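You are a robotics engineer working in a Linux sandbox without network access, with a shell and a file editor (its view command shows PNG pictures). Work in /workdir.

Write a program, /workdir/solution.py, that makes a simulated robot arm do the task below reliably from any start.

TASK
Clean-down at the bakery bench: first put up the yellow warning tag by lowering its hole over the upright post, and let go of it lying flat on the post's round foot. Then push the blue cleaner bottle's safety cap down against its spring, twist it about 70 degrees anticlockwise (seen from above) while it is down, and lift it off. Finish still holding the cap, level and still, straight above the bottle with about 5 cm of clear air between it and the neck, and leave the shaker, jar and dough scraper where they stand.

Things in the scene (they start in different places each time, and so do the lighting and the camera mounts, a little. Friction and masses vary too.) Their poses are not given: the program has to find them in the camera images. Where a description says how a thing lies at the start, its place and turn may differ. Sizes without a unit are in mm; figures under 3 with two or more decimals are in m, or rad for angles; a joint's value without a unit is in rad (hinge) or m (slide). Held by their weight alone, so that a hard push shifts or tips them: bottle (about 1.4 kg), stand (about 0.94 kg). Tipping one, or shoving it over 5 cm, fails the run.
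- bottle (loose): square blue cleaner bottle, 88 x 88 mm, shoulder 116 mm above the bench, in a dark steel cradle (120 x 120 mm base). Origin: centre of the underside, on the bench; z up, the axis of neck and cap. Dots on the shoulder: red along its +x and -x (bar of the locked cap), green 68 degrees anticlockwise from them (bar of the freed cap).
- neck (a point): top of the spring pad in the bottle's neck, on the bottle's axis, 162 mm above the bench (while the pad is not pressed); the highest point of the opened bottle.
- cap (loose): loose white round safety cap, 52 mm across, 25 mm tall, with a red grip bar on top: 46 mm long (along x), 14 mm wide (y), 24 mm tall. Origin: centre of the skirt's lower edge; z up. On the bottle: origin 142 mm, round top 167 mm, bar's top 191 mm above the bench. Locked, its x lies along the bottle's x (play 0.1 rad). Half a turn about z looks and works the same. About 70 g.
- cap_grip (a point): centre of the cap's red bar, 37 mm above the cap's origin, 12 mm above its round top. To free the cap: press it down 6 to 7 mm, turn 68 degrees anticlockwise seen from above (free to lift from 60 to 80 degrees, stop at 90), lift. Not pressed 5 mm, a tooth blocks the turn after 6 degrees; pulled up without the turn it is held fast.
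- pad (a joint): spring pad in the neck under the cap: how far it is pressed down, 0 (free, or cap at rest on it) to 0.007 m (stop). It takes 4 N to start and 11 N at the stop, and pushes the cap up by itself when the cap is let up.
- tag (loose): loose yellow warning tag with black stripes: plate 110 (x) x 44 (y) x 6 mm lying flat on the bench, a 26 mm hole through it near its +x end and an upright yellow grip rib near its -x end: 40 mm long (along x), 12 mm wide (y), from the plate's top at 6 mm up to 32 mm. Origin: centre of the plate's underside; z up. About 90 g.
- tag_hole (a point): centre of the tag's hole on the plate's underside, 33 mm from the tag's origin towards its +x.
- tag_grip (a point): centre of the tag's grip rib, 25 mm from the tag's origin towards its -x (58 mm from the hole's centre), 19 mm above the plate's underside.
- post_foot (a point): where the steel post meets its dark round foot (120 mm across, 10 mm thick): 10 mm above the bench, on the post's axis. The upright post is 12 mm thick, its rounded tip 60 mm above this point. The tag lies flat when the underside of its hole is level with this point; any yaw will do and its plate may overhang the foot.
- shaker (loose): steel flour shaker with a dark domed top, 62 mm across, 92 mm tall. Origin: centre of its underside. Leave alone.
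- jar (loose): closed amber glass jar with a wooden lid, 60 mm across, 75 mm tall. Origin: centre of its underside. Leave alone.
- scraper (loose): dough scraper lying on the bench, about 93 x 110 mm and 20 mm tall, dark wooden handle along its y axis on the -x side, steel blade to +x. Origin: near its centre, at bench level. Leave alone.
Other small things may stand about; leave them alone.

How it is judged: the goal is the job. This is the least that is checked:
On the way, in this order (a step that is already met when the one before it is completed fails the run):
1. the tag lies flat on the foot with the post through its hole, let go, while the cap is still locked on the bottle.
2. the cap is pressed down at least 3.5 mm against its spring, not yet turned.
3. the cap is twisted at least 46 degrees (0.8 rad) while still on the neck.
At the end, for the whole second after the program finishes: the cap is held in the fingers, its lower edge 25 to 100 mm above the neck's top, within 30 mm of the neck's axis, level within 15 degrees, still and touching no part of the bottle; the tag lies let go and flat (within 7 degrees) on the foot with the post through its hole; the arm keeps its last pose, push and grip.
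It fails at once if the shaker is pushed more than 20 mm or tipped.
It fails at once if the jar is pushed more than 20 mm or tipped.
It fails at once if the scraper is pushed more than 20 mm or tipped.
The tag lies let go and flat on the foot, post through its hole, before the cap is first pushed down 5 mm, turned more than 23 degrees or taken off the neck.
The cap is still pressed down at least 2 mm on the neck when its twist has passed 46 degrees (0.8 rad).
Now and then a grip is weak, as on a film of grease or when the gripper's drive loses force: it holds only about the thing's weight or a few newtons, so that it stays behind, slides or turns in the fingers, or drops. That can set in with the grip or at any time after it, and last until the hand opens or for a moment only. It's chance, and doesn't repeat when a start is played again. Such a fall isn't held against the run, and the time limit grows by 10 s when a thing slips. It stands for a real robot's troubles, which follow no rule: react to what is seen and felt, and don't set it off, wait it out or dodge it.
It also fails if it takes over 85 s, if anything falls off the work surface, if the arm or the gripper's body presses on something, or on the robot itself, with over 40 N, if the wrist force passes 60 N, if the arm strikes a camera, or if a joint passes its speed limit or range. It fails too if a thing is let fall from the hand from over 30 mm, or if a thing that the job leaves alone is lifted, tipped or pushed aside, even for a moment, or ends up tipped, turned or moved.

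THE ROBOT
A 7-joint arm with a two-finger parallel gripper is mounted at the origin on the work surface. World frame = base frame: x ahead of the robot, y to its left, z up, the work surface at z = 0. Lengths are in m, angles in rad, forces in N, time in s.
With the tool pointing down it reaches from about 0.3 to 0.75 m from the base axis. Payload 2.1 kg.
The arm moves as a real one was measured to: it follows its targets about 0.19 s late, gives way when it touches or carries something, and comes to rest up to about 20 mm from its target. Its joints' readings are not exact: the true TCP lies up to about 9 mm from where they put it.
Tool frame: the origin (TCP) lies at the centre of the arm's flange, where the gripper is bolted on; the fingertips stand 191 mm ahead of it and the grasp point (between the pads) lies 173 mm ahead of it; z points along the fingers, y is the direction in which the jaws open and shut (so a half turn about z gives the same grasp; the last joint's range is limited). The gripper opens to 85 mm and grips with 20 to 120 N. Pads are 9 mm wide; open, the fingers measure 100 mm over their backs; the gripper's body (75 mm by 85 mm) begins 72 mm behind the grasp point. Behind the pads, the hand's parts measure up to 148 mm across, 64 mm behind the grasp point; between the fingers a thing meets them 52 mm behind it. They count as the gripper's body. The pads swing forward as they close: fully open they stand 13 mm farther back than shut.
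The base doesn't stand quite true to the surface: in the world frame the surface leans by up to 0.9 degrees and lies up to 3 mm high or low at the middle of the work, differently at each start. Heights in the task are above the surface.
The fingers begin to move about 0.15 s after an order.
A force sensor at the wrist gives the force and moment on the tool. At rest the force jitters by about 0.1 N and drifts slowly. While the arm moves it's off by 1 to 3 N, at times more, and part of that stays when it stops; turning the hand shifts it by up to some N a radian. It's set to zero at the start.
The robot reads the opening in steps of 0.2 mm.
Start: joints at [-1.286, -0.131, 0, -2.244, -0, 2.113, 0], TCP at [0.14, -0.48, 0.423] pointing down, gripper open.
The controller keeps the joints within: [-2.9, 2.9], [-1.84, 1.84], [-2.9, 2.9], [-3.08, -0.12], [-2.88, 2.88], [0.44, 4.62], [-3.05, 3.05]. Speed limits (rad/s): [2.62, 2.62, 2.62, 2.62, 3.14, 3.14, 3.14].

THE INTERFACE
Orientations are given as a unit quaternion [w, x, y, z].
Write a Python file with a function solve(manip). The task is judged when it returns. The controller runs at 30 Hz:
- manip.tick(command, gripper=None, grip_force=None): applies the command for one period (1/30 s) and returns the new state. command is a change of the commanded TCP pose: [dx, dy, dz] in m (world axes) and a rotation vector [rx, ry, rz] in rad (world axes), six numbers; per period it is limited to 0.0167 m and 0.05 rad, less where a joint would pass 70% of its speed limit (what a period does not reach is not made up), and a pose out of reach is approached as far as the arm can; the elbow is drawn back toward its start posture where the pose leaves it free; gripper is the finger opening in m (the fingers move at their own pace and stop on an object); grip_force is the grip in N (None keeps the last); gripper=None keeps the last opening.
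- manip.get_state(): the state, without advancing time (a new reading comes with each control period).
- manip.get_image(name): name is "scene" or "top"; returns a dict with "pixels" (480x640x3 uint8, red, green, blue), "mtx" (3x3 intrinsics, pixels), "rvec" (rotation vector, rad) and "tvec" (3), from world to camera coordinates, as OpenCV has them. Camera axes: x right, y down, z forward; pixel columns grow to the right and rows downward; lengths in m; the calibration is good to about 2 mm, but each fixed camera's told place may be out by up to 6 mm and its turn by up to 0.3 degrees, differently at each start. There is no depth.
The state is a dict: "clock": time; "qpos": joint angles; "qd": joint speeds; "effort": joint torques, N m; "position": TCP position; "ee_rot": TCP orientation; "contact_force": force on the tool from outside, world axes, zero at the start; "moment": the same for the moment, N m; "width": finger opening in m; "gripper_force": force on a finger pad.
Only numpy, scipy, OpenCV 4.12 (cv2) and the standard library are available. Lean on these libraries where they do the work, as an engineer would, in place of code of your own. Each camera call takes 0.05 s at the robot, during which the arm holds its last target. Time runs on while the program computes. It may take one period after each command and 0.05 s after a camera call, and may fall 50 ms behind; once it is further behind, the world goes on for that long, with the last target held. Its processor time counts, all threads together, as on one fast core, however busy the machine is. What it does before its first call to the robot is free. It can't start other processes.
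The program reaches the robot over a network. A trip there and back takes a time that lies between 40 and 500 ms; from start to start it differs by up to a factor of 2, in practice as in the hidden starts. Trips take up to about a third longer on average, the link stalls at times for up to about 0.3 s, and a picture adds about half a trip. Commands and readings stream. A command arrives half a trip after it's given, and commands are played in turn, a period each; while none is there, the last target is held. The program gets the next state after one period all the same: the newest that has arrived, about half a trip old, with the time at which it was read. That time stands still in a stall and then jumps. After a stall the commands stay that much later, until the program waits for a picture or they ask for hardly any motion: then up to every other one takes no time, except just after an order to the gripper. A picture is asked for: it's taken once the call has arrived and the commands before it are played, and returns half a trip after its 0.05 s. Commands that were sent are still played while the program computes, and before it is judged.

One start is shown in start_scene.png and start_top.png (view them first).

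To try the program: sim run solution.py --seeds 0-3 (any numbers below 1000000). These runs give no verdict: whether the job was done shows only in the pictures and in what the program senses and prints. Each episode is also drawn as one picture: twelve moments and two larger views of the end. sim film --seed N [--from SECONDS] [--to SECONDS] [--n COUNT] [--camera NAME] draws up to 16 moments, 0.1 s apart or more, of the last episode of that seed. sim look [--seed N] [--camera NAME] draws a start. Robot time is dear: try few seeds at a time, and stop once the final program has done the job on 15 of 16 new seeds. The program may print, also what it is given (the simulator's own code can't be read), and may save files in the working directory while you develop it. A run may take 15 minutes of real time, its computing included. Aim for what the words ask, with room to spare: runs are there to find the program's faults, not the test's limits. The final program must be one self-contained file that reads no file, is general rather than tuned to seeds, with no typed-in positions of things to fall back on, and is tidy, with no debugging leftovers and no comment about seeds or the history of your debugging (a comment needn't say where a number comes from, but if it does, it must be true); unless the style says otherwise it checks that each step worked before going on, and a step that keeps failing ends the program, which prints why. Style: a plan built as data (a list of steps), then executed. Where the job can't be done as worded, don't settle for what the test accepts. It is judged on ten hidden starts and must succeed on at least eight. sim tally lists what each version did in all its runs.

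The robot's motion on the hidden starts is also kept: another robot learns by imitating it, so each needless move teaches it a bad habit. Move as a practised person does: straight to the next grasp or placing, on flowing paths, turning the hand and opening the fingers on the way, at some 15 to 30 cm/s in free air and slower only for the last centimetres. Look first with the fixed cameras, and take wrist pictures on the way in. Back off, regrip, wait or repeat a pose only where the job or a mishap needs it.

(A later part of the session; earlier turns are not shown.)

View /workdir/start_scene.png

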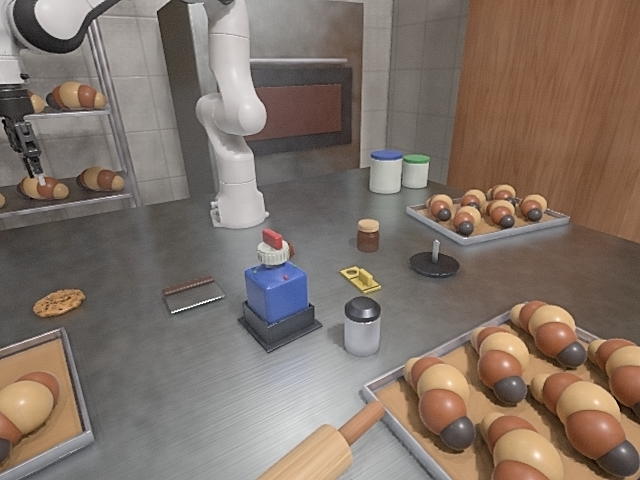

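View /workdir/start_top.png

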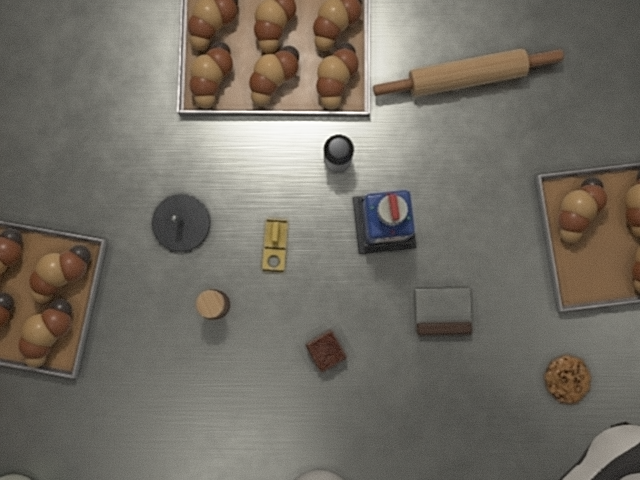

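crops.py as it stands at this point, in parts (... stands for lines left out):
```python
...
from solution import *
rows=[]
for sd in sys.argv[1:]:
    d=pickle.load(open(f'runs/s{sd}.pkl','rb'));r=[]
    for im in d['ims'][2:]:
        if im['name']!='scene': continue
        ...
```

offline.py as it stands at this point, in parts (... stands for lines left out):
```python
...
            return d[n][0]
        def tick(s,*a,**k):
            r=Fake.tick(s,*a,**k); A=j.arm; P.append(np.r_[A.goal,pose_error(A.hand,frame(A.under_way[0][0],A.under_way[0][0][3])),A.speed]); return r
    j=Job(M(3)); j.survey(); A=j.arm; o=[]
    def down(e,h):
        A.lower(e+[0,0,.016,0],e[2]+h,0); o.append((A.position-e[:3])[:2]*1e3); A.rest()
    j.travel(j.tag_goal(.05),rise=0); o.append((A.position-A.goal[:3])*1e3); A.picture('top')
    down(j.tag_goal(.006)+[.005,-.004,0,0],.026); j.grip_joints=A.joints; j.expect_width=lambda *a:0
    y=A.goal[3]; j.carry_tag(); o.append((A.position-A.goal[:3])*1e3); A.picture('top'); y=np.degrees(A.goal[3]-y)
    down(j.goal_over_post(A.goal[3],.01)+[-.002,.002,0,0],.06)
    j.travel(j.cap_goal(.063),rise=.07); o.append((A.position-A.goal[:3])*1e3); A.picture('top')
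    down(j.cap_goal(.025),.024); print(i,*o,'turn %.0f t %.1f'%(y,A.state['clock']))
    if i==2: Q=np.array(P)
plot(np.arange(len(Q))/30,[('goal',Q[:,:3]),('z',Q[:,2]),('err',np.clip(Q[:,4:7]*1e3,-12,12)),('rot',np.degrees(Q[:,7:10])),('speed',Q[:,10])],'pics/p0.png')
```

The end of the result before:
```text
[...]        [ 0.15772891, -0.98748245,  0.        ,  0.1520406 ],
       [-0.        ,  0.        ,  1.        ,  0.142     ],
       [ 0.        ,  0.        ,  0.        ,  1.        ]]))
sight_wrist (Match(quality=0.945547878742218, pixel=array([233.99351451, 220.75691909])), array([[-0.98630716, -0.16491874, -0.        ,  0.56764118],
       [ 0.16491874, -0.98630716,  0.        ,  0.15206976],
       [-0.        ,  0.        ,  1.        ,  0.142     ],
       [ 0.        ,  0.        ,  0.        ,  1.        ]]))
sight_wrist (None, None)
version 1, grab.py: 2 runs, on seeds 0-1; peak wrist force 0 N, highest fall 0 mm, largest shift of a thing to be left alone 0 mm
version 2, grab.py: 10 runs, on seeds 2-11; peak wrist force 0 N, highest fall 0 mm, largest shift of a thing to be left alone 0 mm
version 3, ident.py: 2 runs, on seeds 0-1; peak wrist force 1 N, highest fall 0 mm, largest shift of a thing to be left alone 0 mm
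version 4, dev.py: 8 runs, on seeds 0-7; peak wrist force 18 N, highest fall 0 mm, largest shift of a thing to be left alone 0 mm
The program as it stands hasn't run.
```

```bash
cd /workdir; python3 - <<'E'
s=open('solution.py').read()
s=s.replace('''        return np.maximum(chroma / (brightness + 25), 0)
''','''        score = np.maximum(chroma / (brightness + 25), 0)
        score[::2, ::2] += 0.01  # normalised correlation is undefined on a perfectly flat patch
        return score
''')
open('solution.py','w').write(s)
E
cat > calib.py <<'E'
import pickle,sys,numpy as np
import solution as S
from solution import *
np.set_printoptions(precision=1,suppress=True,linewidth=200)
runs=[];W=World();sig=np.sqrt(np.diag(W.covariance))
def cov(q,c): return (joint_frames(np.r_[q[:6],0])[-1]@frame(c))[:3,3]
def build(sd):
    d=pickle.load(open(f'runs/s{sd}.pkl','rb'));x0=d['x'];W.x=x0;L=d['log'];O=[]
    V=[View(i['name'],i['pic'],W.get(i['name'])) for i in d['ims']];Q=[i['state']['qpos'] for i in d['ims']]
    assert len(V)==7
    def px(n,v,f,p,s): O.append((n,lambda x,c:(project(v.camera,W.get(v.name,x),f(x,c))-p),s))
    m,tag=V[0].search(TAG,0,2*np.pi);mc,cap=V[0].search(CAP,CAP_SEAT,np.pi);ty,cy=yaw_of(tag),yaw_of(cap)
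    for v in V[:2]:
        for n,sh,h,y in(('tag',TAG,0,ty),('cap',CAP,CAP_SEAT,cy),('post',FOOT,0,0)):
            po=frame(W.point(n,h),y);m=v.match_rim(sh,po) if sh is FOOT else v.match(sh,po,8)
            px(v.name[0]+n,v,lambda x,c,n=n,z=h+sh.centre[2]:W.point(n,z,x),m.pixel,(.3 if v is V[0] else .5) if m.quality>.88 else 1e3)
    for k in(2,3,5):
        po=cover_pose(Q[k]+W.get('joints'));m=V[k].match_rim(COVER,po,V[k].match(COVER,po,18).pixel)
        px('cov',V[k],lambda x,c,q=Q[k]:cov(q+W.get('joints',x),c),m.pixel,.4)
    gz=np.array([l['goal'][2] for l in L]);T=[i for i in range(2,len(L)) if gz[i]-gz[i-1]>.003 and gz[i-1]<gz[i-2]]
    w=np.array([l['width'] for l in L]);cl=[i+2 for i in range(1,len(L)) if w[i]<.0135<=w[i-1]];op=[i for i in range(1,len(L)) if w[i]>.0135>=w[i-1]]
    q=lambda i:L[i]['qpos']
    def inh(x,n,h,y,g):
        r=np.linalg.solve(W.hand(q(g),x),frame(W.point(n,h,x),y));return r,frame((r[0,3],0,r[2,3]),0 if r[0,0]>0 else np.pi)
    th=lambda x:inh(x,'tag',0,ty,cl[0])[1];ch=lambda x:inh(x,'cap',CAP_SEAT-.0005,cy,cl[1])[1]
    O.append(('z0',lambda x,c:1e3*np.r_[W.hand(q(T[0]-1),x)[2,3]-W.point('tag',.006,x)[2]],.7))
    O.append(('z1',lambda x,c:1e3*np.r_[(W.hand(q(T[1]-1),x)@th(x))[2,3]-W.point('post',.01,x)[2]],1))
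    O.append(('z2',lambda x,c:1e3*np.r_[W.hand(q(T[2]-1),x)[2,3]-W.point('cap',.167,x)[2]],1))
    for n,k,sh,f,qq,wd in(('held',4,TAG,th,Q[4],.012),('placed',5,TAG,th,q(op[0]-2),0),('hcap',6,CAP,ch,Q[6],.014)):
        po=W.hand(qq)@f(x0);s2=with_fingers(sh,wd,np.linalg.inv(f(x0)),apply(np.linalg.inv(po),V[k].eye)) if wd else sh
        m=V[k].match(s2,po,8)
        px(n,V[k],lambda x,c,f=f,qq=qq,sh=sh:apply(W.hand(qq,x)@f(x),sh.centre),m.pixel,.6)
    O.append(('capxy',lambda x,c:1e3*inh(x,'cap',CAP_SEAT,cy,T[2]-1)[0][:2,3],1e3))
    O.append(('tagxy',lambda x,c:1e3*inh(x,'tag',0,ty,T[0]-1)[0][:2,3],1e3))
    s=np.concatenate([np.full(len(f(x0,COVER_CENTRE)),s) for _,f,s in O]);F=lambda z:np.concatenate([f(z[:-3],z[-3:]) for _,f,_ in O])
    z=np.r_[x0,COVER_CENTRE];pri=x0.copy();pri[22:28]=0
    return [n for n,f,_ in O for _ in f(x0,COVER_CENTRE)],F(z),approx_fprime(z,F,1e-6),s,pri
R=[]
for sd in sys.argv[1:]:
    try: R.append(build(sd))
    except Exception as e: print(sd,'skip',repr(e))
def run(sig,show=False):
    H=np.zeros((3,3));g=np.zeros(3);K=[]
    for n,r,J,s,p in R:
        A=J[:,:-3];C=A@np.diag(sig**2)@A.T+np.diag(s**2);r0=r-A@p;Ci=np.linalg.inv(C);H+=J[:,-3:].T@Ci@J[:,-3:];g+=J[:,-3:].T@Ci@r0;K.append((r0,Ci,A))
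    c=-np.linalg.solve(H,g);ll=0;out=[];X=[]
    for (n,r,J,s,p),(r0,Ci,A) in zip(R,K):
        e=r0+J[:,-3:]@c;ll+=e@Ci@e-np.linalg.slogdet(Ci)[1];x=-(sig**2)*(A.T@Ci@e);out.append(e+A@x);X.append(x)
    if show:
        print('centre',(COVER_CENTRE+c)*1e3,np.sqrt(np.diag(np.linalg.inv(H)))*1e3);out=np.array(out)
        for i,k in enumerate(n): print('%7s'%k,'%5.1f %4.1f'%(out[:,i].mean(),out[:,i].std()),out[:,i])
        print(np.array(X)[:,:22]*1e3)
    return ll
print(run(sig,True))
for n in('top','scene','joints','bench'):
    o=[]
    for k in(.5,.75,1,1.5,2):
        s=sig.copy();s[W.part[n]]*=k;o.append(run(s))
    print(n,np.array(o))
E
python3 calib.py 0 1 2 3 4 5
```

```text
centre [  -0.1    3.  -176.5] [0.9 0.6 1.7]
   ttag   0.0  0.1 [-0.1  0.2 -0.   0.  -0.1  0.1]
   ttag  -0.0  0.0 [ 0.  -0.1 -0.   0.  -0.1  0. ]
   tcap  -0.0  0.1 [-0.1  0.   0.1 -0.1  0.1 -0. ]
   tcap  -0.0  0.1 [-0.  -0.1  0.1 -0.   0.  -0.1]
  tpost   0.0  0.1 [ 0.1 -0.  -0.1  0.1  0.2  0. ]
  tpost  -0.1  0.1 [-0.  -0.  -0.2 -0.1  0.   0. ]
   stag   0.5  0.7 [0.4 0.4 0.2 0.1 2.  0.2]
   stag   0.1  0.4 [ 0.4 -0.5  0.1 -0.1  0.7 -0.2]
   scap   0.1  0.3 [-0.2  0.3  0.5 -0.2  0.3 -0.1]
   scap   0.2  0.2 [ 0.3  0.3  0.3  0.4  0.3 -0.2]
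  spost   0.0  0.2 [ 0.2 -0.1 -0.3 -0.1  0.4  0. ]
  spost  -0.2  0.2 [-0.3  0.1 -0.4 -0.6 -0.1 -0. ]
    cov   0.1  0.1 [ 0.1 -0.   0.2  0.1  0.1  0.2]
    cov  -0.1  0.1 [-0.3 -0.1 -0.2 -0.2  0.1 -0. ]
    cov  -0.1  0.1 [-0.2 -0.2  0.1 -0.   0.  -0.3]
    cov  -0.0  0.1 [-0.  -0.1  0.   0.  -0.1 -0. ]
    cov  -0.0  0.1 [ 0.1 -0.  -0.2  0.  -0.2  0. ]
    cov   0.2  0.1 [0.3 0.2 0.2 0.3 0.  0. ]
     z0   0.1  0.1 [ 0.2  0.1  0.  -0.1  0.3  0.1]
     z1   0.4  0.8 [ 0.5 -0.7  0.5  1.8 -0.1  0.3]
     z2  -0.3  0.2 [-0.2 -0.1 -0.1 -0.2 -0.7 -0.6]
   held  -0.1  0.4 [-0.5 -0.1 -0.3  0.6 -0.7  0.2]
   held   0.2  0.2 [-0.2  0.4  0.1  0.2  0.4  0.3]
 placed  -0.1  0.1 [ 0.1  0.  -0.3 -0.1 -0.3 -0.1]
 placed   0.2  0.2 [-0.   0.6  0.4  0.2  0.1  0.2]
   hcap  -0.2  0.2 [ 0.1 -0.7 -0.1 -0.3 -0.2 -0.2]
   hcap  -0.1  0.2 [ 0.  -0.4  0.1 -0.  -0.4  0.3]
  capxy   2.0  1.5 [ 3.3 -0.9  1.   2.5  3.1  3.2]
  capxy  -2.4  1.3 [-1.5 -4.9 -1.  -2.8 -1.7 -2.8]
  tagxy -16.1  2.2 [-17.2 -13.4 -19.6 -14.8 -17.6 -14. ]
  tagxy  -3.8  2.2 [-6.8 -2.1 -3.  -1.7 -6.8 -2.4]
[[-1.4 -0.4 -3.6 -0.6 -0.7  2.  -1.8  0.1 -3.7  3.  -0.8 -1.7  0.2  5.2  2.9 -4.9  2.5 -2.8  0.   1.6  0.8  9. ]
 [ 0.8 -1.6  3.1 -2.3 -4.2  0.8 -0.9 -0.2  2.1 -1.2  0.3 -0.3  1.1  3.9  2.5 -5.2  3.4 -2.4  0.1 -1.3 -0.8 -2.2]
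 [-1.6 -1.1 -2.4  0.5 -0.4  2.6  0.2 -1.2 -0.4  0.5 -0.8 -2.3  0.8  1.1  1.6 -2.9  0.6  1.   0.1  1.5  5.4 11.9]
 [-1.2  1.6 -2.3 -1.1  1.9 -1.   0.6 -1.8  1.4 -1.8 -0.2  1.8  2.6  3.3  1.8 -3.9 -2.  -3.4 -0.3 -2.   8.2  1.7]
 [ 1.1 -0.2  3.3 -1.5 -1.5  1.2  3.5 -2.5 -3.4  2.  -0.5  0.7  0.6  3.6  2.  -6.8  3.7 -3.2  0.2  1.3  1.3 -2.2]
 [-0.  -1.1  3.1 -0.6 -0.5  1.8  1.8 -1.3 -0.3  0.5 -0.7 -0.  -0.5  3.   1.3 -4.9  0.5 -2.7 -0.1 -0.8  2.5 12.1]]
754.6834178310779
top [761.6 754.3 754.7 761.9 771. ]
scene [757.6 753.9 754.7 760.5 767.6]
joints [776.4 759.7 754.7 757.  764. ]
bench [762.5 755.8 754.7 757.8 762.8]
```

```bash
cd /workdir; python3 - <<'E'
s=open('calib.py').read()
s=s.replace("pri[22:28]=0\n    return [n for n,f,_ in O for _ in f(x0,COVER_CENTRE)],F(z),approx_fprime(z,F,1e-6),s,pri","pri[22:28]=0;J=approx_fprime(z,F,1e-6)\n    return [n for n,f,_ in O for _ in f(x0,COVER_CENTRE)],F(z),np.c_[J,J[:,12:19]],s,pri")
a=s.index('def run(');s=s[:a]+s[a:].replace('-3','-10').replace('H=np.zeros((3,3));g=np.zeros(3)','H=np.diag([0,0,0]+[1/.005**2]*7);g=np.zeros(10)').replace('(COVER_CENTRE+c)','(np.r_[COVER_CENTRE,np.zeros(7)]+c)').replace('for k in(.5,.75,1,1.5,2)','for k in(.1,.25,.5,.75,1,1.5)').replace('print(run(sig,True))','sig[12:19]=.002;print(run(sig,True))')
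open('calib.py','w').write(s)
E
python3 calib.py 0 1 2 3 4 5 | grep -vE "^ +(t|s)(tag|cap|post) "
```

```text
centre [  -0.8    1.6 -177.2   -1.4    2.8    3.5   -5.8    6.4   -4.7    0. ] [1.3 1.2 1.8 2.4 2.1 2.6 2.7 4.2 3.4 5. ]
    cov   0.1  0.1 [-0.  -0.1  0.1  0.1  0.   0.2]
    cov  -0.0  0.1 [-0.2 -0.1 -0.1 -0.1  0.2  0.1]
    cov  -0.0  0.1 [-0.1 -0.2  0.1  0.1  0.  -0.3]
    cov  -0.1  0.0 [-0.1 -0.1 -0.1 -0.  -0.2 -0. ]
    cov   0.0  0.1 [ 0.2  0.  -0.   0.  -0.1  0. ]
    cov   0.1  0.1 [ 0.3  0.2  0.2  0.2 -0.  -0.1]
     z0   0.1  0.1 [ 0.2  0.1 -0.  -0.1  0.3  0.1]
     z1   0.4  0.8 [ 0.5 -0.7  0.5  1.8 -0.2  0.3]
     z2  -0.4  0.2 [-0.2 -0.2 -0.3 -0.4 -0.7 -0.6]
   held  -0.1  0.4 [-0.3 -0.2 -0.2  0.6 -0.6  0.1]
   held   0.2  0.2 [-0.3  0.4  0.2  0.2  0.4  0.2]
 placed  -0.2  0.2 [-0.1  0.1 -0.4 -0.2 -0.4 -0. ]
 placed   0.2  0.2 [-0.1  0.6  0.4  0.2  0.1  0.3]
   hcap  -0.1  0.2 [-0.  -0.6 -0.   0.  -0.2 -0. ]
   hcap  -0.1  0.3 [ 0.1 -0.4  0.   0.  -0.4  0.3]
  capxy   2.3  1.6 [ 3.3 -1.2  3.2  2.1  3.3  3. ]
  capxy  -2.5  1.9 [-1.3 -5.4  0.5 -3.8 -1.5 -3.4]
  tagxy -15.6  1.7 [-16.9 -13.2 -17.3 -14.5 -17.5 -13.8]
  tagxy  -3.9  2.1 [-6.4 -2.2 -4.5 -1.7 -6.7 -2. ]
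[[-1.8 -0.6 -3.1 -0.1 -0.6  2.4 -2.5  0.4 -3.6  2.9 -0.3 -1.7 -0.5  1.1  0.1 -0.3  0.4 -0.1 -0.   1.7  1.1  8.9]
 [ 1.1 -1.5  2.8 -1.6 -4.2  0.7 -1.7  0.3  1.9 -1.3  0.4 -0.4  0.2  0.3  0.6 -0.4  1.  -0.   0.1 -1.3 -1.3 -2.1]
 [-2.1 -1.3 -3.   0.7  0.4  2.3  0.4 -0.8 -1.4  0.6 -0.7 -2.5  0.1 -1.  -0.   0.6 -0.2  0.3  0.  -0.   3.6 12.1]
 [-1.2  1.  -2.9 -0.4  2.7 -1.8  0.1 -1.4  1.1 -1.9  0.1  1.6  0.9 -0.1  0.3  0.2 -1.1 -0.3 -0.1 -2.2  7.4  1.9]
 [ 1.2 -0.1  3.1 -1.1 -1.4  1.4  3.  -2.  -3.5  1.9 -0.4  0.9 -0.2  0.5  0.1 -1.1  0.9 -0.5  0.   1.4  1.3 -2. ]
 [ 0.  -0.7  2.2  0.1 -0.2  1.9  0.9 -0.2 -0.7  0.4 -0.6 -0.1 -0.8 -0.3 -0.4  0.1  0.  -0.1  0.  -1.   2.  12.3]]
713.6296979342658
top [873.6 760.9 717.5 711.6 713.6 723.2]
scene [753.  733.  715.2 712.  713.6 720.8]
joints [704.5 705.1 707.2 710.1 713.6 721.2]
bench [762.3 740.9 720.3 714.1 713.6 717.7]
```

```bash
cd /workdir; cp solution.py v1.py; python3 - <<'E'
s=open('solution.py').read()
def rep(a,b):
    global s
    assert s.count(a)==1,(a,s.count(a)); s=s.replace(a,b)
rep('np.array([-0.001, 0.0, -0.178]), -0.16','np.array([-0.0008, 0.0016, -0.1772]), -0.16')
rep('FINGER_LENGTH = 0.191\n','JOINT_OFFSETS = np.array([-1.4, 2.8, 3.5, -5.8, 6.4, -4.7, 0.0]) / 1000  # true less read\nFINGER_LENGTH, PAD_MIDDLE = 0.191, 0.012  # flange to fingertips; fingertips to where they pinch\n')
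rep('''"joints": [0.004] * 7''','''"joints": [0.002] * 7''')
rep('''"tag": [0.05] * 2, "post": [0.05] * 2, "cap": [0.05] * 2, "slip": [0.0007] * 3}''','''"tag": [0.05] * 2, "post": [0.05] * 2, "cap": [0.05] * 2,
              "slip": [0.001, 0.0005, 0.006]}  # of the tag in the fingers''')
rep('''        self.covariance = np.diag(''','''        self.x[self.part["joints"]] = JOINT_OFFSETS
        self.covariance = np.diag(''')
rep('''TIP_GAP = 0.002  # fingertips above the plate or the cap's round top while gripping
''','')
rep('-PLATE_TOP - TIP_GAP','-PLATE_TOP')
rep('0.28, 0.08, 0.025','0.28, 0.10, 0.025')
rep('''TOUCH_FORCE, PRESS''','''TOUCH_FORCE, PRESS''')
rep('''

class HeightMap''','''
HAND_AND_CAP_POINTS = np.vstack([HAND_POINTS, outline(0.052, 0.052, -CAP_TOP)])


class HeightMap''')
a=s.index('    def conflicts(');b=s.index('def progress(')
s=s[:a]+'''    def too_close(self, goals, body, ignore=None):
        """For each goal, which points of the body come too close to something."""
        points = np.array([apply(frame(goal, goal[3]), body) for goal in goals])
        cells = np.round((points[..., :2] - self.CORNER) / self.CELL).astype(int)
        cells = np.clip(cells, 0, np.subtract(self.CELLS, 1))
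        height = self.height[cells[..., 0], cells[..., 1]]
        return (points[..., 2] < height + 0.010) & (height != ignore)

    def arc(self, start, end, body, rise):
        """The lowest clear arc that arrives from above; with rise, it also leaves straight up."""
        best = None
        for top in max(start[2] + rise, end[2] + 0.02) + np.arange(0, 0.18, 0.02):
            over_start, over_end = np.r_[start[:2], top, start[3]], np.r_[end[:2], top, end[3]]
            if rise:
                handles = [start, over_start, over_start, over_end, over_end, end]
            else:
                handles = [start, over_end, (over_end + end) / 2, end]
            path = BPoly(np.array(handles)[:, None], [0, 1])(np.linspace(0, 1, 60))
            # Straight up or down beside a neighbour is harmless; sideways near it is not.
            sideways = np.linalg.norm(np.gradient(path[:, :2], axis=0), axis=1)
            intrusion = (sideways @ self.too_close(path, body)).max()
            cost = max(intrusion, 0.006) + 0.02 * top
            if best is None or cost < best[0]:
                best = (cost, path)
            if intrusion < 0.006:
                break
        return best[1]


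'''+s[b:]
# Arm
a=s.index('    def follow(');b=s.index('# ---------------------------------------------------------------- the job')
s=s[:a]+'''    def follow(self, path, speed, watch=no_watch):
        """Flow along a path of goals in free air and come to rest at its end."""
        steps = np.diff(path, axis=0)
        times = np.r_[0, np.cumsum(np.maximum(np.linalg.norm(steps[:, :3], axis=1) / speed,
                                              abs(steps[:, 3]) / TURN_SPEED) + 1e-6)]
        for share in progress(times[-1], 0.8):
            self.tick([np.interp(share * times[-1], times, column) for column in path.T])
            self.free_air.append((self.hand[:3, :3] - self.start_rotation, self.recent_forces[-1]))
            watch()
        self.settle()

    def settle(self):
        for _ in range(25):
            if self.fresh and self.speed < 0.012 and np.linalg.norm(self.smooth - self.goal) < 0.002:
                break
            self.tick(self.goal)

    def rise_to(self, z):
        """Stop whatever was going on and go straight up, if not yet that high."""
        self.push = 0.0
        if z > self.goal[2]:
            self.follow(np.array([self.goal, np.r_[self.goal[:2], z, self.goal[3]]]), 0.15)
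        self.settle()

    def give_way(self, threshold):
        """The sideways step that eases a sideways force."""
        force = self.force[:2]
        size = np.linalg.norm(force)
        return force / (size + 1e-9) * np.clip(size - threshold, 0, 4) * 0.004 * DT

    def lower(self, end, gate, watch=no_watch):
        """Go down until something is touched; returns how far above the expected end that was.

        The hand is lined up before it comes within the height gate of the end.
        """
        end, speed, waited = np.array(end), 0.0, 0.0
        while self.goal[2] > end[2] - 0.03:
            left = self.goal[2] - end[2]
            wanted = np.clip(10 * (left - 0.003), TOUCH_SPEED, APPROACH_SPEED)
            if left > gate - 0.008:
                wanted = min(wanted, 0.06)
                astray = np.linalg.norm(self.position[:2] - end[:2]) > 0.003
                if astray and left < gate + 0.006 and waited < 1.5:
                    wanted, waited = 0.0, waited + DT
            speed += 0.4 * (wanted - speed)
            end[:2] += self.give_way(1.5)
            goal = self.goal + 0.4 * (end - self.goal)
            goal[2] = self.goal[2] - speed * DT
            self.tick(goal)
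            watch()
            if self.force[2] > TOUCH_FORCE + 20 * self.speed:
                self.rest()
                return self.position[2] - end[2]
        raise Mishap("nothing was felt on the way down")

    def rest(self):
        """Stop pushing or pulling: take the present height as the goal."""
        self.goal = np.r_[self.goal[:2], self.position[2], self.goal[3]]
        self.smooth = self.goal.copy()
        self._catch_up()
        self.sliding *= 0.3

    def ease(self, rise=0.0, turn=0.0):
        """One period while touching something: go along with its sideways forces."""
        self.tick(self.goal + np.r_[self.give_way(0.8), rise, turn], in_contact=True)

    def move_fingers(self, opening):
        """Move the fingers where the hand is, and wait until they have arrived or stopped."""
        self.opening = opening
        before, widths = self.width, deque([self.width], maxlen=4)
        for _ in range(45):
            self.ease()
            if self.fresh:
                widths.append(self.width)
            stopped = abs(self.width - before) > 0.004 and np.ptp(widths) < 0.0005
            if stopped or abs(self.width - opening) < 0.004:
                return

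    def holds(self):
        """Is something between the closed fingers?"""
        return 0.004 < self.width < OPENING - 0.004

    def holds_firmly(self, width):
        """Does something of this width sit square in a full-strength grip?"""
        return width - 0.005 < self.width < width and self.state["gripper_force"] > GRIP_FORCE / 2


'''+s[b:]
rep('''def tick(self, goal, push=0.0, in_contact=False):
        """One period towards the goal, pushing down with push newtons."""''','''def tick(self, goal, in_contact=False):
        """One period towards the goal."""''')
rep('acceleration, error, push) + self.trim','acceleration, error) + self.trim')
rep('acceleration, error, push):','acceleration, error):')
rep('- push * self.jacobian[2]','- self.push * self.jacobian[2]')
rep('''        self.opening = None
        self.recent''','''        self.push = 0.0  # N, downwards
        self.opening = None  # order for the fingers, sent with the next period
        self.recent''')
rep('class Arm:','''def no_watch():
    pass


class Arm:''')
rep('TOUCH_FORCE, PRESS','TURN_SPEED = 1.1\nTOUCH_FORCE, PRESS')
rep('''def project(camera''','''def with_fingers(shape, width, hand, eye):
    """The shape as gripped by its last part; the hand's pose and the eye are in its own frame."""
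    fingers = [apply(hand, box(0.009, 0.006, 0, 0.04, y=side * (width / 2 + 0.003))) for side in (-1, 1)]
    near, far = sorted(fingers, key=lambda finger: np.linalg.norm(finger[0] - eye))
    return shape._replace(parts=[*shape.parts[:-1], (far, 0), shape.parts[-1], (near, 0)])


def project(camera''')
rep('''    def match_rim(''','''    def match_held(self, shape, width, hand, in_hand, reach):
        """Match a gripped shape that may have turned about the pads: (that angle, match)."""
        eye = apply(np.linalg.inv(hand @ in_hand), self.eye)
        gripped = with_fingers(shape, width, np.linalg.inv(in_hand), eye)
        angle, match = self.match_turning(gripped, lambda angle: hand @ about_pads(angle) @ in_hand,
                                          np.radians(np.arange(-45, 46, 15)), reach)
        straight = self.match(gripped, hand @ in_hand, reach)
        return (angle, match) if match.quality > straight.quality + 0.02 else (0.0, straight)

    def match_rim(''')
rep('''def cover_pose(''','''def about_pads(angle):
    """The turn, in the hand's frame, of a thing that pivots between the pads."""
    return frame(PAD_MIDDLE * UP, pitch=angle) @ frame(-PAD_MIDDLE * UP)


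def cover_pose(''')
rep('from scipy.spatial.transform import Rotation\n','')
s=s[:s.index('class Job:')]+'''class Job:
    """The steps, which raise Mishap if their result is wrong, and the remedies for that."""

    def __init__(self, manip):
        self.arm, self.world = Arm(manip), World()
        self.map = None
        self.tag_yaw, self.tag_height = 0.0, 0.0  # height of its underside above the bench
        self.tag_up = False  # seen lying on the foot with the post through its hole
        self.tag_grip = None  # joint readings when the fingers closed on it
        self.droop = 0.0  # how far it has turned in the fingers since
        self.misses = 0  # of the post, with the present grip
        self.cap_yaw, self.cap_height = 0.0, CAP_SEAT  # height of its lower edge above the bench
        self.free_yaw = 0.0  # at which it comes off
        self.neck = None  # where the cap came off: the goal of fingertips on the seated cap
        self.cap_on_bottle = True

    # -- helpers

    def look(self, name):
        return View(name, self.arm.picture(name), self.world.get(name).copy())

    def goal(self, position, yaw):
        """A true place and turn of the fingertips, as the joint readings would put it."""
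        error = pose_error(self.world.hand(self.arm.joints), self.arm.hand)
        return np.r_[position - error[:3], yaw - error[5]]

    def travel(self, end, body=HAND_POINTS, rise=0.04, watch=no_watch):
        self.arm.follow(self.map.arc(self.arm.goal, end, body, rise), TRAVEL_SPEED, watch)

    def grip_yaw(self, yaw, place, turn_to_come=0.0):
        """Of the two ways round to grip, the nearer that leaves the last joint room."""
        outward = np.arctan2(place[1], place[0])
        choices = [outward + wrap(yaw + half - outward) for half in (0, np.pi)]
        return min(choices, key=lambda choice: abs(choice - self.arm.goal[3])
                   + 10 * (max(abs(choice - outward), abs(choice + turn_to_come - outward)) > WRIST_ROOM))

    def sight_wrist(self):
        """Correct the hand's place by the wrist cover in the top picture, which is returned."""
        view, joints = self.look("top"), self.arm.joints
        pose = cover_pose(joints + self.world.get("joints"))
        match = view.match_rim(COVER, pose, view.match(COVER, pose, reach=18).pixel)
        if match.quality > 0.7:
            self.world.sight(view, lambda x: cover_pose(joints + self.world.get("joints", x))[:3, 3],
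                             match.pixel, 0.5)
        self.arm.zero_force()
        return view

    def sight_thing(self, view, name, shape, height, match):
        self.world.sight(view, lambda x: self.world.point(name, height + shape.centre[2], x),
                         match.pixel, 0.4 if view.name == "top" else 0.7)

    def find(self, view, name, shape, height, period):
        """Search for a thing and note its place; returns its pose, or None."""
        match, pose = view.search(shape, height, period)
        if pose is not None:
            self.world.restart(name, pose[:2, 3])
            self.sight_thing(view, name, shape, height, match)
        return pose

    def watch_grip(self):
        if not self.arm.holds():
            raise Mishap("it slipped out of the fingers")

    def close_on(self, width):
        """Close the fingers, and once more if the grip is weak or crooked."""
        self.arm.move_fingers(0.0)
        if self.arm.holds() and not self.arm.holds_firmly(width):
            self.arm.move_fingers(OPENING)
            self.arm.move_fingers(0.0)
        if not self.arm.holds_firmly(width):
            raise Mishap(f"no firm grip (opening {self.arm.width * 1000:.1f} mm)")

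    def look_from_aside(self):
        """Swing the arm out of the top camera's way and take its picture."""
        here = self.arm.goal
        bearing = np.arctan2(here[1], here[0])
        swing = -0.8 if bearing > -0.1 else 0.7
        self.travel(np.r_[apply(frame(yaw=bearing + swing), (0.5, 0, 0.24)), here[3] + swing / 2])
        return self.look("top")

    def tag_pose(self, x=None):
        return frame(self.world.point("tag", self.tag_height, x), self.tag_yaw)

    def tag_goal(self, height):
        place = apply(self.tag_pose(), (TAG_GRIP_X, 0, height))
        return self.goal(place, self.grip_yaw(self.tag_yaw, place))

    def tag_in_hand(self, x=None):
        """The fingers centre the rib, but keep where along it they took hold."""
        lying = np.linalg.solve(self.world.hand(self.tag_grip, x), self.tag_pose(x))
        place = np.array([lying[0, 3], 0, -PLATE_TOP - 0.001]) + self.world.get("slip", x)
        return about_pads(self.droop) @ frame(place, 0 if lying[0, 0] > 0 else np.pi)

    def hand_and_tag(self):
        return HAND_AND_TAG_POINTS * (np.sign(self.tag_in_hand()[0, 0]), 1, 1)

    def goal_over_post(self, yaw, height):
        """The goal with this yaw that puts the held tag's hole on the post's axis at this height."""
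        error = self.world.hand(self.arm.joints) @ np.linalg.inv(self.arm.hand)
        hole = error[:3, :3] @ apply(frame(yaw=yaw) @ self.tag_in_hand(), (HOLE_X, 0, 0))
        place = self.world.point("post", POST_TOP) + (height - POST_TOP) * UP - hole
        return np.r_[self.goal(place, yaw)[:3], yaw]

    def sees_tag_up(self, view):
        """Does the tag lie level on the foot with its hole round the post?"""
        post = self.world.point("post", FOOT_TOP)

        def pose_at(yaw):
            return frame(post, yaw) @ frame((-HOLE_X, 0, 0))

        yaw, match = view.match_turning(TAG, pose_at, np.arange(0, 2 * np.pi, np.pi / 10), reach=8)
        expected = apply(pose_at(yaw), TAG.centre)
        miss = np.linalg.norm(view.at_height(match.pixel, expected[2]) - expected)
        return match.quality > 0.85 and miss < 0.011

    def twist_left(self, yaw):
        return wrap(self.free_yaw - yaw - np.pi / 4, np.pi) + np.pi / 4 if self.cap_on_bottle else 0.0

    def cap_goal(self, height):
        place = self.world.point("cap", self.cap_height + height)
        return self.goal(place, self.grip_yaw(self.cap_yaw, place, self.twist_left(self.cap_yaw)))

    def keep_pressed(self, turn=0.0):
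        arm = self.arm
        arm.push = np.clip(arm.push + 1.2 * DT * (PRESS_FORCE - arm.force[2]), 8, 22)
        arm.ease(turn=turn)

    def cap_slide(self):
        """How far the held cap has slid down the fingers, by the scene camera."""
        view = self.look("scene")
        hand, in_hand = self.world.hand(self.arm.joints), frame(-CAP_TOP * UP)
        tilt, match = view.match_held(CAP, BAR_WIDTH, hand, in_hand, reach=14)
        self.watch_grip()
        if abs(tilt) > np.radians(9) and match.quality > 0.7:
            raise Mishap("the cap hangs askew")
        bar = apply(hand @ about_pads(tilt) @ in_hand, CAP.centre)
        drawn, lower = view.project([bar, bar - 0.01 * UP])
        return 0.01 * (match.pixel - drawn)[1] / (lower - drawn)[1] if match.quality > 0.7 else 0.0

    # -- steps

    def survey(self):
        started = self.arm.state["clock"]
        top, scene = self.look("top"), self.look("scene")
        self.arm.set_trip_time(((self.arm.state["clock"] - started) / 2 - 0.05) / 1.5)
        tag = self.find(top, "tag", TAG, 0, 2 * np.pi)
        cap = self.find(top, "cap", CAP, CAP_SEAT, np.pi)
        disc = top.match(FOOT, frame((*World.BENCH_MIDDLE, 0)), reach=210)
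        for name, seen in (("tag", tag is not None), ("cap", cap is not None),
                           ("post's foot", disc.quality > 0.75)):
            if not seen:
                raise Mishap(f"the {name} is not to be seen")
        self.tag_yaw, self.cap_yaw = yaw_of(tag), yaw_of(cap)
        self.free_yaw = self.cap_yaw + TWIST
        post = top.at_height(disc.pixel, FOOT_TOP) - FOOT_TOP * UP
        self.world.restart("post", post[:2])
        self.sight_thing(top, "post", FOOT, 0, top.match_rim(FOOT, frame(post), disc.pixel))
        self.map = HeightMap(top, tag, post, frame(cap[:3, 3] - CAP_SEAT * UP, self.cap_yaw))

        for name, shape, height, yaw in (("cap", CAP, CAP_SEAT, self.cap_yaw),
                                         ("tag", TAG, 0, self.tag_yaw), ("post", FOOT, 0, 0)):
            scene.error = self.world.get("scene").copy()
            pose = frame(self.world.point(name, height), yaw)
            match = scene.match_rim(shape, pose) if shape is FOOT else scene.match(shape, pose, 12)
            if match.quality > 0.9:
                self.sight_thing(scene, name, shape, height, match)

    def reach_tag(self):
        self.arm.opening = OPENING
        self.travel(self.tag_goal(RIB_TOP + HOVER), rise=0.0 if self.arm.goal[2] > 0.15 else 0.01)
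        self.sight_wrist()

    def grip_tag(self):
        arm, world = self.arm, self.world
        if arm.lower(self.tag_goal(PLATE_TOP), gate=RIB_TOP - PLATE_TOP) > 0.015:
            raise Mishap("the fingers came down on the rib")
        if self.tag_grip is None:
            touch = arm.joints
            world.observe(lambda x: world.hand(touch, x)[2, 3] - world.point("tag", PLATE_TOP, x)[2],
                          0.0, 0.001)
        self.tag_grip, self.droop, self.misses = arm.joints, 0.0, 0
        self.close_on(RIB_WIDTH)
        self.tag_grip = arm.joints
        world.restart("slip", 0)

    def carry_tag(self):
        body, present = self.hand_and_tag(), self.arm.goal[3]
        outward = np.arctan2(*self.world.get("post")[::-1])

        def awkwardness(yaw):
            way_down = [self.goal_over_post(yaw, height) for height in (FOOT_TOP, POST_TOP)]
            return (self.map.too_close(way_down, body, ignore=POST_TOP).sum()
                    + 4 * abs(yaw - present) + 100 * (abs(yaw - outward) > WRIST_ROOM))

        yaw = min(present + np.radians(np.arange(-75, 76, 15)), key=awkwardness)
        self.travel(self.goal_over_post(yaw, POST_TOP + HOVER), body, rise=0.09, watch=self.watch_grip)

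    def sight_held_tag(self):
        """See how the tag hangs in the fingers, and where that is beside the post."""
        self.sight_wrist()
        view, joints, world = self.look("scene"), self.arm.joints, self.world
        self.watch_grip()
        self.droop = 0.0
        droop, match = view.match_held(TAG, RIB_WIDTH, world.hand(joints), self.tag_in_hand(), reach=14)
        if match.quality < 0.8:
            return  # hidden from this camera: the touch on the way down has to tell
        if abs(droop) > np.radians(20):
            raise Mishap("the tag hangs askew")
        self.droop = droop
        for spread in (None, [0.006, 0.001, 0.010]):
            world.restart("slip", 0, spread)
            if world.sight(view, lambda x: apply(world.hand(joints, x) @ self.tag_in_hand(x), TAG.centre),
                           match.pixel, 0.7):
                break

    def thread_tag(self):
        arm = self.arm
        end = self.goal_over_post(arm.goal[3], FOOT_TOP)
        end[:2] += self.misses * NUDGE
        arm.rise_to(end[2] + POST_TOP - FOOT_TOP + 0.003)
        if arm.lower(end, gate=POST_TOP - FOOT_TOP, watch=self.watch_grip) > 0.022:
            raise Mishap("the tag caught on the post")

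    def release_tag(self):
        self.arm.move_fingers(OPENING)
        if self.arm.holds():
            raise Mishap("the fingers did not open")

    def reach_cap(self):
        self.arm.opening = OPENING
        end = self.cap_goal(BAR_TOP + HOVER)
        self.travel(end, rise=0.07 if self.arm.goal[2] < 0.1 else 0.001)
        top = self.sight_wrist()
        self.tag_up = self.tag_up or self.sees_tag_up(top) or self.sees_tag_up(self.look("scene"))
        if not self.tag_up:
            raise Mishap("the tag is not on the post")

    def grip_cap(self):
        end = self.cap_goal(CAP_TOP)
        if self.arm.lower(end, gate=BAR_TOP - CAP_TOP) > 0.012:
            raise Mishap("the fingers came down on the bar")
        self.close_on(BAR_WIDTH)
        if self.neck is None:
            self.neck = np.r_[self.arm.goal[:2], max(self.arm.goal[2], end[2])]

    def press_cap(self):
        arm = self.arm
        if abs(self.twist_left(self.cap_yaw)) < TWIST_SLACK:
            return
        for step in np.diff(progress(0.3, 0.4), prepend=0):
            arm.push += step * PRESS_FORCE
            arm.ease(rise=-step * CAP_TRAVEL)
        for _ in range(45):
            self.keep_pressed()
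            if arm.force[2] > PRESS_FORCE - 2 and self.neck[2] - arm.position[2] > 0.004:
                return
        raise Mishap("the cap does not go down")

    def twist_cap(self):
        arm = self.arm
        turn = self.twist_left(self.cap_yaw)
        if abs(turn) < TWIST_SLACK:
            return
        wanted = arm.goal[3] + turn
        for step in np.diff(progress(abs(turn) / TURN_SPEED, 0.5), prepend=0):
            self.keep_pressed(step * turn)
            self.cap_yaw += step * turn
        for _ in range(30):
            self.keep_pressed()
            if abs(wrap(wanted - yaw_of(arm.hand))) < np.radians(2):
                break
        else:
            raise Mishap("the cap does not turn")
        if not arm.holds_firmly(BAR_WIDTH):  # a fresh grip brings a lagging bar round
            arm.move_fingers(OPENING)
            self.close_on(BAR_WIDTH)

    def lift_cap(self):
        arm = self.arm
        top = self.neck + (NECK_TOP + AIR_GAP - CAP_SEAT) * UP
        if not self.cap_on_bottle:
            self.travel(np.r_[top, arm.goal[3]], HAND_AND_CAP_POINTS, rise=0.1, watch=self.watch_grip)
            return
        speed = 0.0
        while top[2] - arm.goal[2] > 0.0005:
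            wanted = TOUCH_SPEED if arm.position[2] < self.neck[2] + 0.002 else 0.15
            speed += 0.25 * (min(wanted, 6 * (top[2] - arm.goal[2])) - speed)
            arm.push = max(arm.push - 40 * DT, 0)
            arm.ease(rise=speed * DT)
            self.watch_grip()
            if arm.force[2] < -PULL_LIMIT and arm.position[2] < self.neck[2] + NECK_TOP - CAP_SEAT:
                arm.rest()
                raise Mishap("the cap is held fast")
        arm.settle()

    def check_cap(self):
        """The cap must sit firm and level; if it has slid a little, make up the height."""
        slide = self.cap_slide()
        if 0.005 < slide < 0.015:
            self.arm.rise_to(self.arm.goal[2] + slide)
            slide = self.cap_slide() - slide
        if slide > 0.005 or not self.arm.holds_firmly(BAR_WIDTH):
            raise Mishap("the cap is not held firmly")

    # -- remedies: each returns the step to go on with

    def survey_again(self):
        return Job.survey

    def back_off_post(self):
        if self.misses or not self.arm.holds():
            return self.find_tag_again()
        self.misses += 1
        self.arm.rise_to(self.goal_over_post(self.arm.goal[3], POST_TOP + HOVER)[2])
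        return Job.sight_held_tag

    def find_tag_again(self):
        arm, world = self.arm, self.world
        if arm.holds():
            picked_at = hand_pose(self.tag_grip)
            end = np.r_[picked_at[:3, 3], yaw_of(picked_at)]
            if np.linalg.norm(arm.goal[:2] - end[:2]) > 0.01:
                arm.rise_to(end[2] + POST_TOP + HOVER)
                self.travel(end + (0, 0, 0.07, 0), self.hand_and_tag())
                arm.lower(end, gate=0.06)
            arm.move_fingers(OPENING)
        arm.opening = OPENING
        arm.rise_to(POST_TOP + 0.03)
        scene = self.look("scene")
        if not self.sees_tag_up(scene):
            tag = self.find(scene, "tag", TAG, 0, 2 * np.pi)
            if tag is None or np.linalg.norm(tag[:2, 3] - world.get("post")) < FOOT_RADIUS + 0.06:
                top = self.look_from_aside()
                if self.sees_tag_up(top):
                    self.tag_up = True
                    return Job.reach_cap
                tag = self.find(top, "tag", TAG, 0, 2 * np.pi)
            if tag is None:
                raise Mishap("the tag is nowhere to be seen lying rib up")
            on_foot = np.linalg.norm(apply(tag, (TAG_GRIP_X, 0, 0))[:2] - world.get("post")) < FOOT_RADIUS
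            self.tag_yaw, self.tag_height = yaw_of(tag), FOOT_TOP * on_foot
            return Job.reach_tag
        self.tag_up = True
        return Job.reach_cap

    def twist_further(self):
        if not self.arm.holds_firmly(BAR_WIDTH):
            return self.find_cap_again()
        self.free_yaw += np.radians(7)
        return Job.press_cap

    def find_cap_again(self):
        arm, world = self.arm, self.world
        arm.push = 0.0
        if arm.holds():
            if arm.position[2] > self.neck[2] + 0.01:
                arm.lower(np.r_[self.neck, arm.goal[3]], gate=0.04)
            arm.move_fingers(OPENING)
        arm.opening = OPENING
        arm.rise_to(self.cap_goal(BAR_TOP + HOVER + NECK_TOP - CAP_SEAT)[2])
        axis = self.world.point("cap", CAP_SEAT)
        scene = self.look("scene")
        return Job.reach_cap


Step = namedtuple("Step", "action remedy")

PLAN = [
    Step(Job.survey, Job.survey_again),
    Step(Job.reach_tag, Job.find_tag_again),
    Step(Job.grip_tag, Job.find_tag_again),
    Step(Job.carry_tag, Job.find_tag_again),
    Step(Job.sight_held_tag, Job.find_tag_again),
    Step(Job.thread_tag, Job.back_off_post),
    Step(Job.release_tag, Job.find_tag_again),
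    Step(Job.reach_cap, Job.find_tag_again),
    Step(Job.grip_cap, Job.find_cap_again),
    Step(Job.press_cap, Job.find_cap_again),
    Step(Job.twist_cap, Job.find_cap_again),
    Step(Job.lift_cap, Job.twist_further),
    Step(Job.check_cap, Job.find_cap_again),
]


def solve(manip):
    job, failures = Job(manip), Counter()
    order = [step.action for step in PLAN]
    index = 0
    while index < len(PLAN):
        step = PLAN[index]
        try:
            step.action(job)
            index += 1
        except Mishap as mishap:
            failures[step] += 1
            print(f"{job.arm.state['clock']:.1f} s, {step.action.__name__}: {mishap}")
            try:
                if failures[step] == MAX_TRIES:
                    raise Mishap(f"{step.action.__name__} failed {MAX_TRIES} times")
                index = order.index(step.remedy(job))
            except Mishap as reason:
                print(f"Giving up: {reason}")
                return
    print("Done: the tag is up and the cap is held above the bottle.")
'''
rep('MAX_TRIES = 4','MAX_TRIES = 4')
rep('TWIST = np.radians(69.5)','TWIST, TWIST_SLACK = np.radians(69.5), np.radians(5)')
rep('ELBOW_RETURN =','WRIST_ROOM = 2.3  # how far the hand is turned at most from pointing away from the base\nELBOW_RETURN =')
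# cap remedy
a=s.index('''        arm.rise_to(self.cap_goal(BAR_TOP + HOVER + NECK''');b=s.index('Step = namedtuple')
s=s[:a]+'''        arm.rise_to(self.cap_goal(BAR_TOP + HOVER)[2] + NECK_TOP - CAP_SEAT)
        if self.cap_on_bottle and self.sees_cap_on_bottle(self.look("scene")):
            return Job.reach_cap
        top = self.look_from_aside()
        bottle = world.get("cap").copy()
        for self.cap_height in ((CAP_SEAT, 0.0) if self.cap_on_bottle else (0.0,)):
            cap = self.find(top, "cap", CAP, self.cap_height, np.pi)
            if cap is None:
                continue
            self.cap_yaw = yaw_of(cap)
            self.cap_on_bottle = self.cap_height > 0 and np.linalg.norm(world.get("cap") - bottle) < 0.02
            scene = self.look("scene")
            if self.sees_cap_on_bottle(scene) if self.cap_on_bottle else self.cap_height == 0:
                return Job.reach_cap
        raise Mishap("the cap is nowhere to be seen standing upright")


'''+s[b:]
rep('''    def keep_pressed(''','''    def sees_cap_on_bottle(self, view):
        """Is the cap on the neck, turned as it was left? Notes how high it sits."""
        pose = frame(self.world.point("cap", CAP_SEAT), self.cap_yaw)
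        match = view.match(CAP, pose, reach=16)
        seated, higher = view.project(apply(pose, np.array(CAP.centre) + [0 * UP, 0.01 * UP]))
        raised = 0.01 * (match.pixel - seated)[1] / (higher - seated)[1]
        aside = np.linalg.norm(seated + (higher - seated) * raised / 0.01 - match.pixel)
        if match.quality < 0.85 or aside > 2 or raised < -0.004:
            return False
        self.cap_height = CAP_SEAT + (raised if raised > 0.004 else 0)
        return True

    def keep_pressed(''')
rep('''        end[:2] += self.misses * NUDGE
''','')
open('solution.py','w').write(s)
E
sed -i "s/j.grip_joints=A.joints; j.expect_width=lambda \*a:0/j.tag_grip=A.joints; j.watch_grip=lambda *a:0/; s/A.lower(e+\[0,0,.016,0\],e\[2\]+h,0);/A.lower(e,h,lambda:A.recent_forces.append(np.array([0,0,20.*(A.position[2]<e[2])])));A.recent_forces.extend([np.zeros(3)]*8);/; s/range(8)/range(12)/; s/if i==2: Q/if i==11: Q/" offline.py; python3 - <<'E'
s=open('/workdir/offline.py').read()
s=s.replace("    j=Job(M(3));","    n0=len(P);j=Job(M(3));").replace("A.state['clock']))","""A.state['clock']),end=' ')
    G=np.array(P[n0:]);c=j.world.get('cap');B=np.array([apply(frame(g,g[3]),HAND_POINTS) for g in G[:-80]]).reshape(-1,3);l=apply(np.linalg.inv(frame((*c,0),j.cap_yaw)),B)
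    print('bottle clear %.0f cap %.0f'%(1e3*np.linalg.norm(np.maximum(abs(l)-[.044,.044,.116],0),axis=1).min(),1e3*np.hypot(np.maximum(np.hypot(l[:,0],l[:,1])-.026,0),np.maximum(l[:,2]-.191,0)).min()))""")
open('/workdir/offline.py','w').write(s)
E
OMP_NUM_THREADS=1 python3 offline.py
```

View /workdir/pics/p0.png

```text
0 [-1.6  0.6  2.5] [-0.2  0.1] [-0.6 -1.9  2.4] [-0.3 -0.3] [0.8 2.9 1.8] [-0.  -0.4] turn 0 t 14.3 bottle clear 50 cap 73
1 [-3.1 -1.9  1.5] [-0.7 -0.2] [-0.2  2.1  1.3] [-0.4 -0.2] [ 0.3 -3.2  1.4] [-0.   0.6] turn 0 t 14.8 bottle clear 43 cap 65
2 [-3.2 -0.9  1.7] [-0.6  0. ] [-0.2  1.   1.2] [-0.4 -0.8] [-1.2 -2.7  1.2] [-0.1  1.3] turn -60 t 13.5 bottle clear 141 cap 156
3 [0.3 0.  1.6] [-0.7  0.1] [-0.5 -1.9  2.4] [-0.2 -0.3] [0.3 3.  1.2] [ 0.2 -0.8] turn 45 t 13.8 bottle clear 28 cap 54
4 [-1.3  0.5  2.8] [-0.4  0. ] [-0.   1.6  3.3] [-0.1 -0.2] [-0.3 -2.3  2.5] [ 0.1 -0.3] turn 0 t 14.9 bottle clear 126 cap 151
5 [0.7 0.1 1.6] [-0.6 -0.3] [-0.2 -1.1  1.5] [-0.1 -0.3] [0.  2.3 0.7] [0.4 0. ] turn 0 t 14.7 bottle clear 103 cap 89
6 [-1.2  0.4  2.8] [-0.4  0.1] [0.3 2.2 1.9] [ 0.1 -0.4] [ 1.8 -0.2  1.4] [0.4 0. ] turn 0 t 13.5 bottle clear 86 cap 116
7 [-0.2 -0.   1.7] [-0.4  0.1] [ 0.4 -1.8  3.2] [ 0.  -0.2] [-0.4  2.6  2.3] [0.4 0.1] turn 60 t 15.4 bottle clear 20 cap 56
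8 [-0.8  0.2  2. ] [-0.3  0.1] [0.1 1.8 1.4] [-0.7 -0. ] [ 0.2 -2.3  2.6] [ 0.1 -0.2] turn 0 t 14.6 bottle clear 209 cap 186
9 [-0.8 -0.6  2.5] [-0.2 -0.2] [-0.8  0.4  1.9] [-0.2  0.5] [0.3 0.6 1.5] [ 0.1 -0.1] turn -75 t 14.6 bottle clear 79 cap 68
10 [ 0.6 -0.1  1.6] [-0.7 -0.2] [-0.5  2.6  1.6] [0.1 0.8] [-0.3 -3.5  2.4] [ 0.1 -0.4] turn 0 t 14.3 bottle clear 60 cap 96
11 [-0.2 -0.   1.7] [-0.5  0.3] [1.  2.1 1.1] [-0.6 -1. ] [ 0.  -2.3  1.8] [ 0.1 -0.3] turn 0 t 13.9 bottle clear 171 cap 173
```

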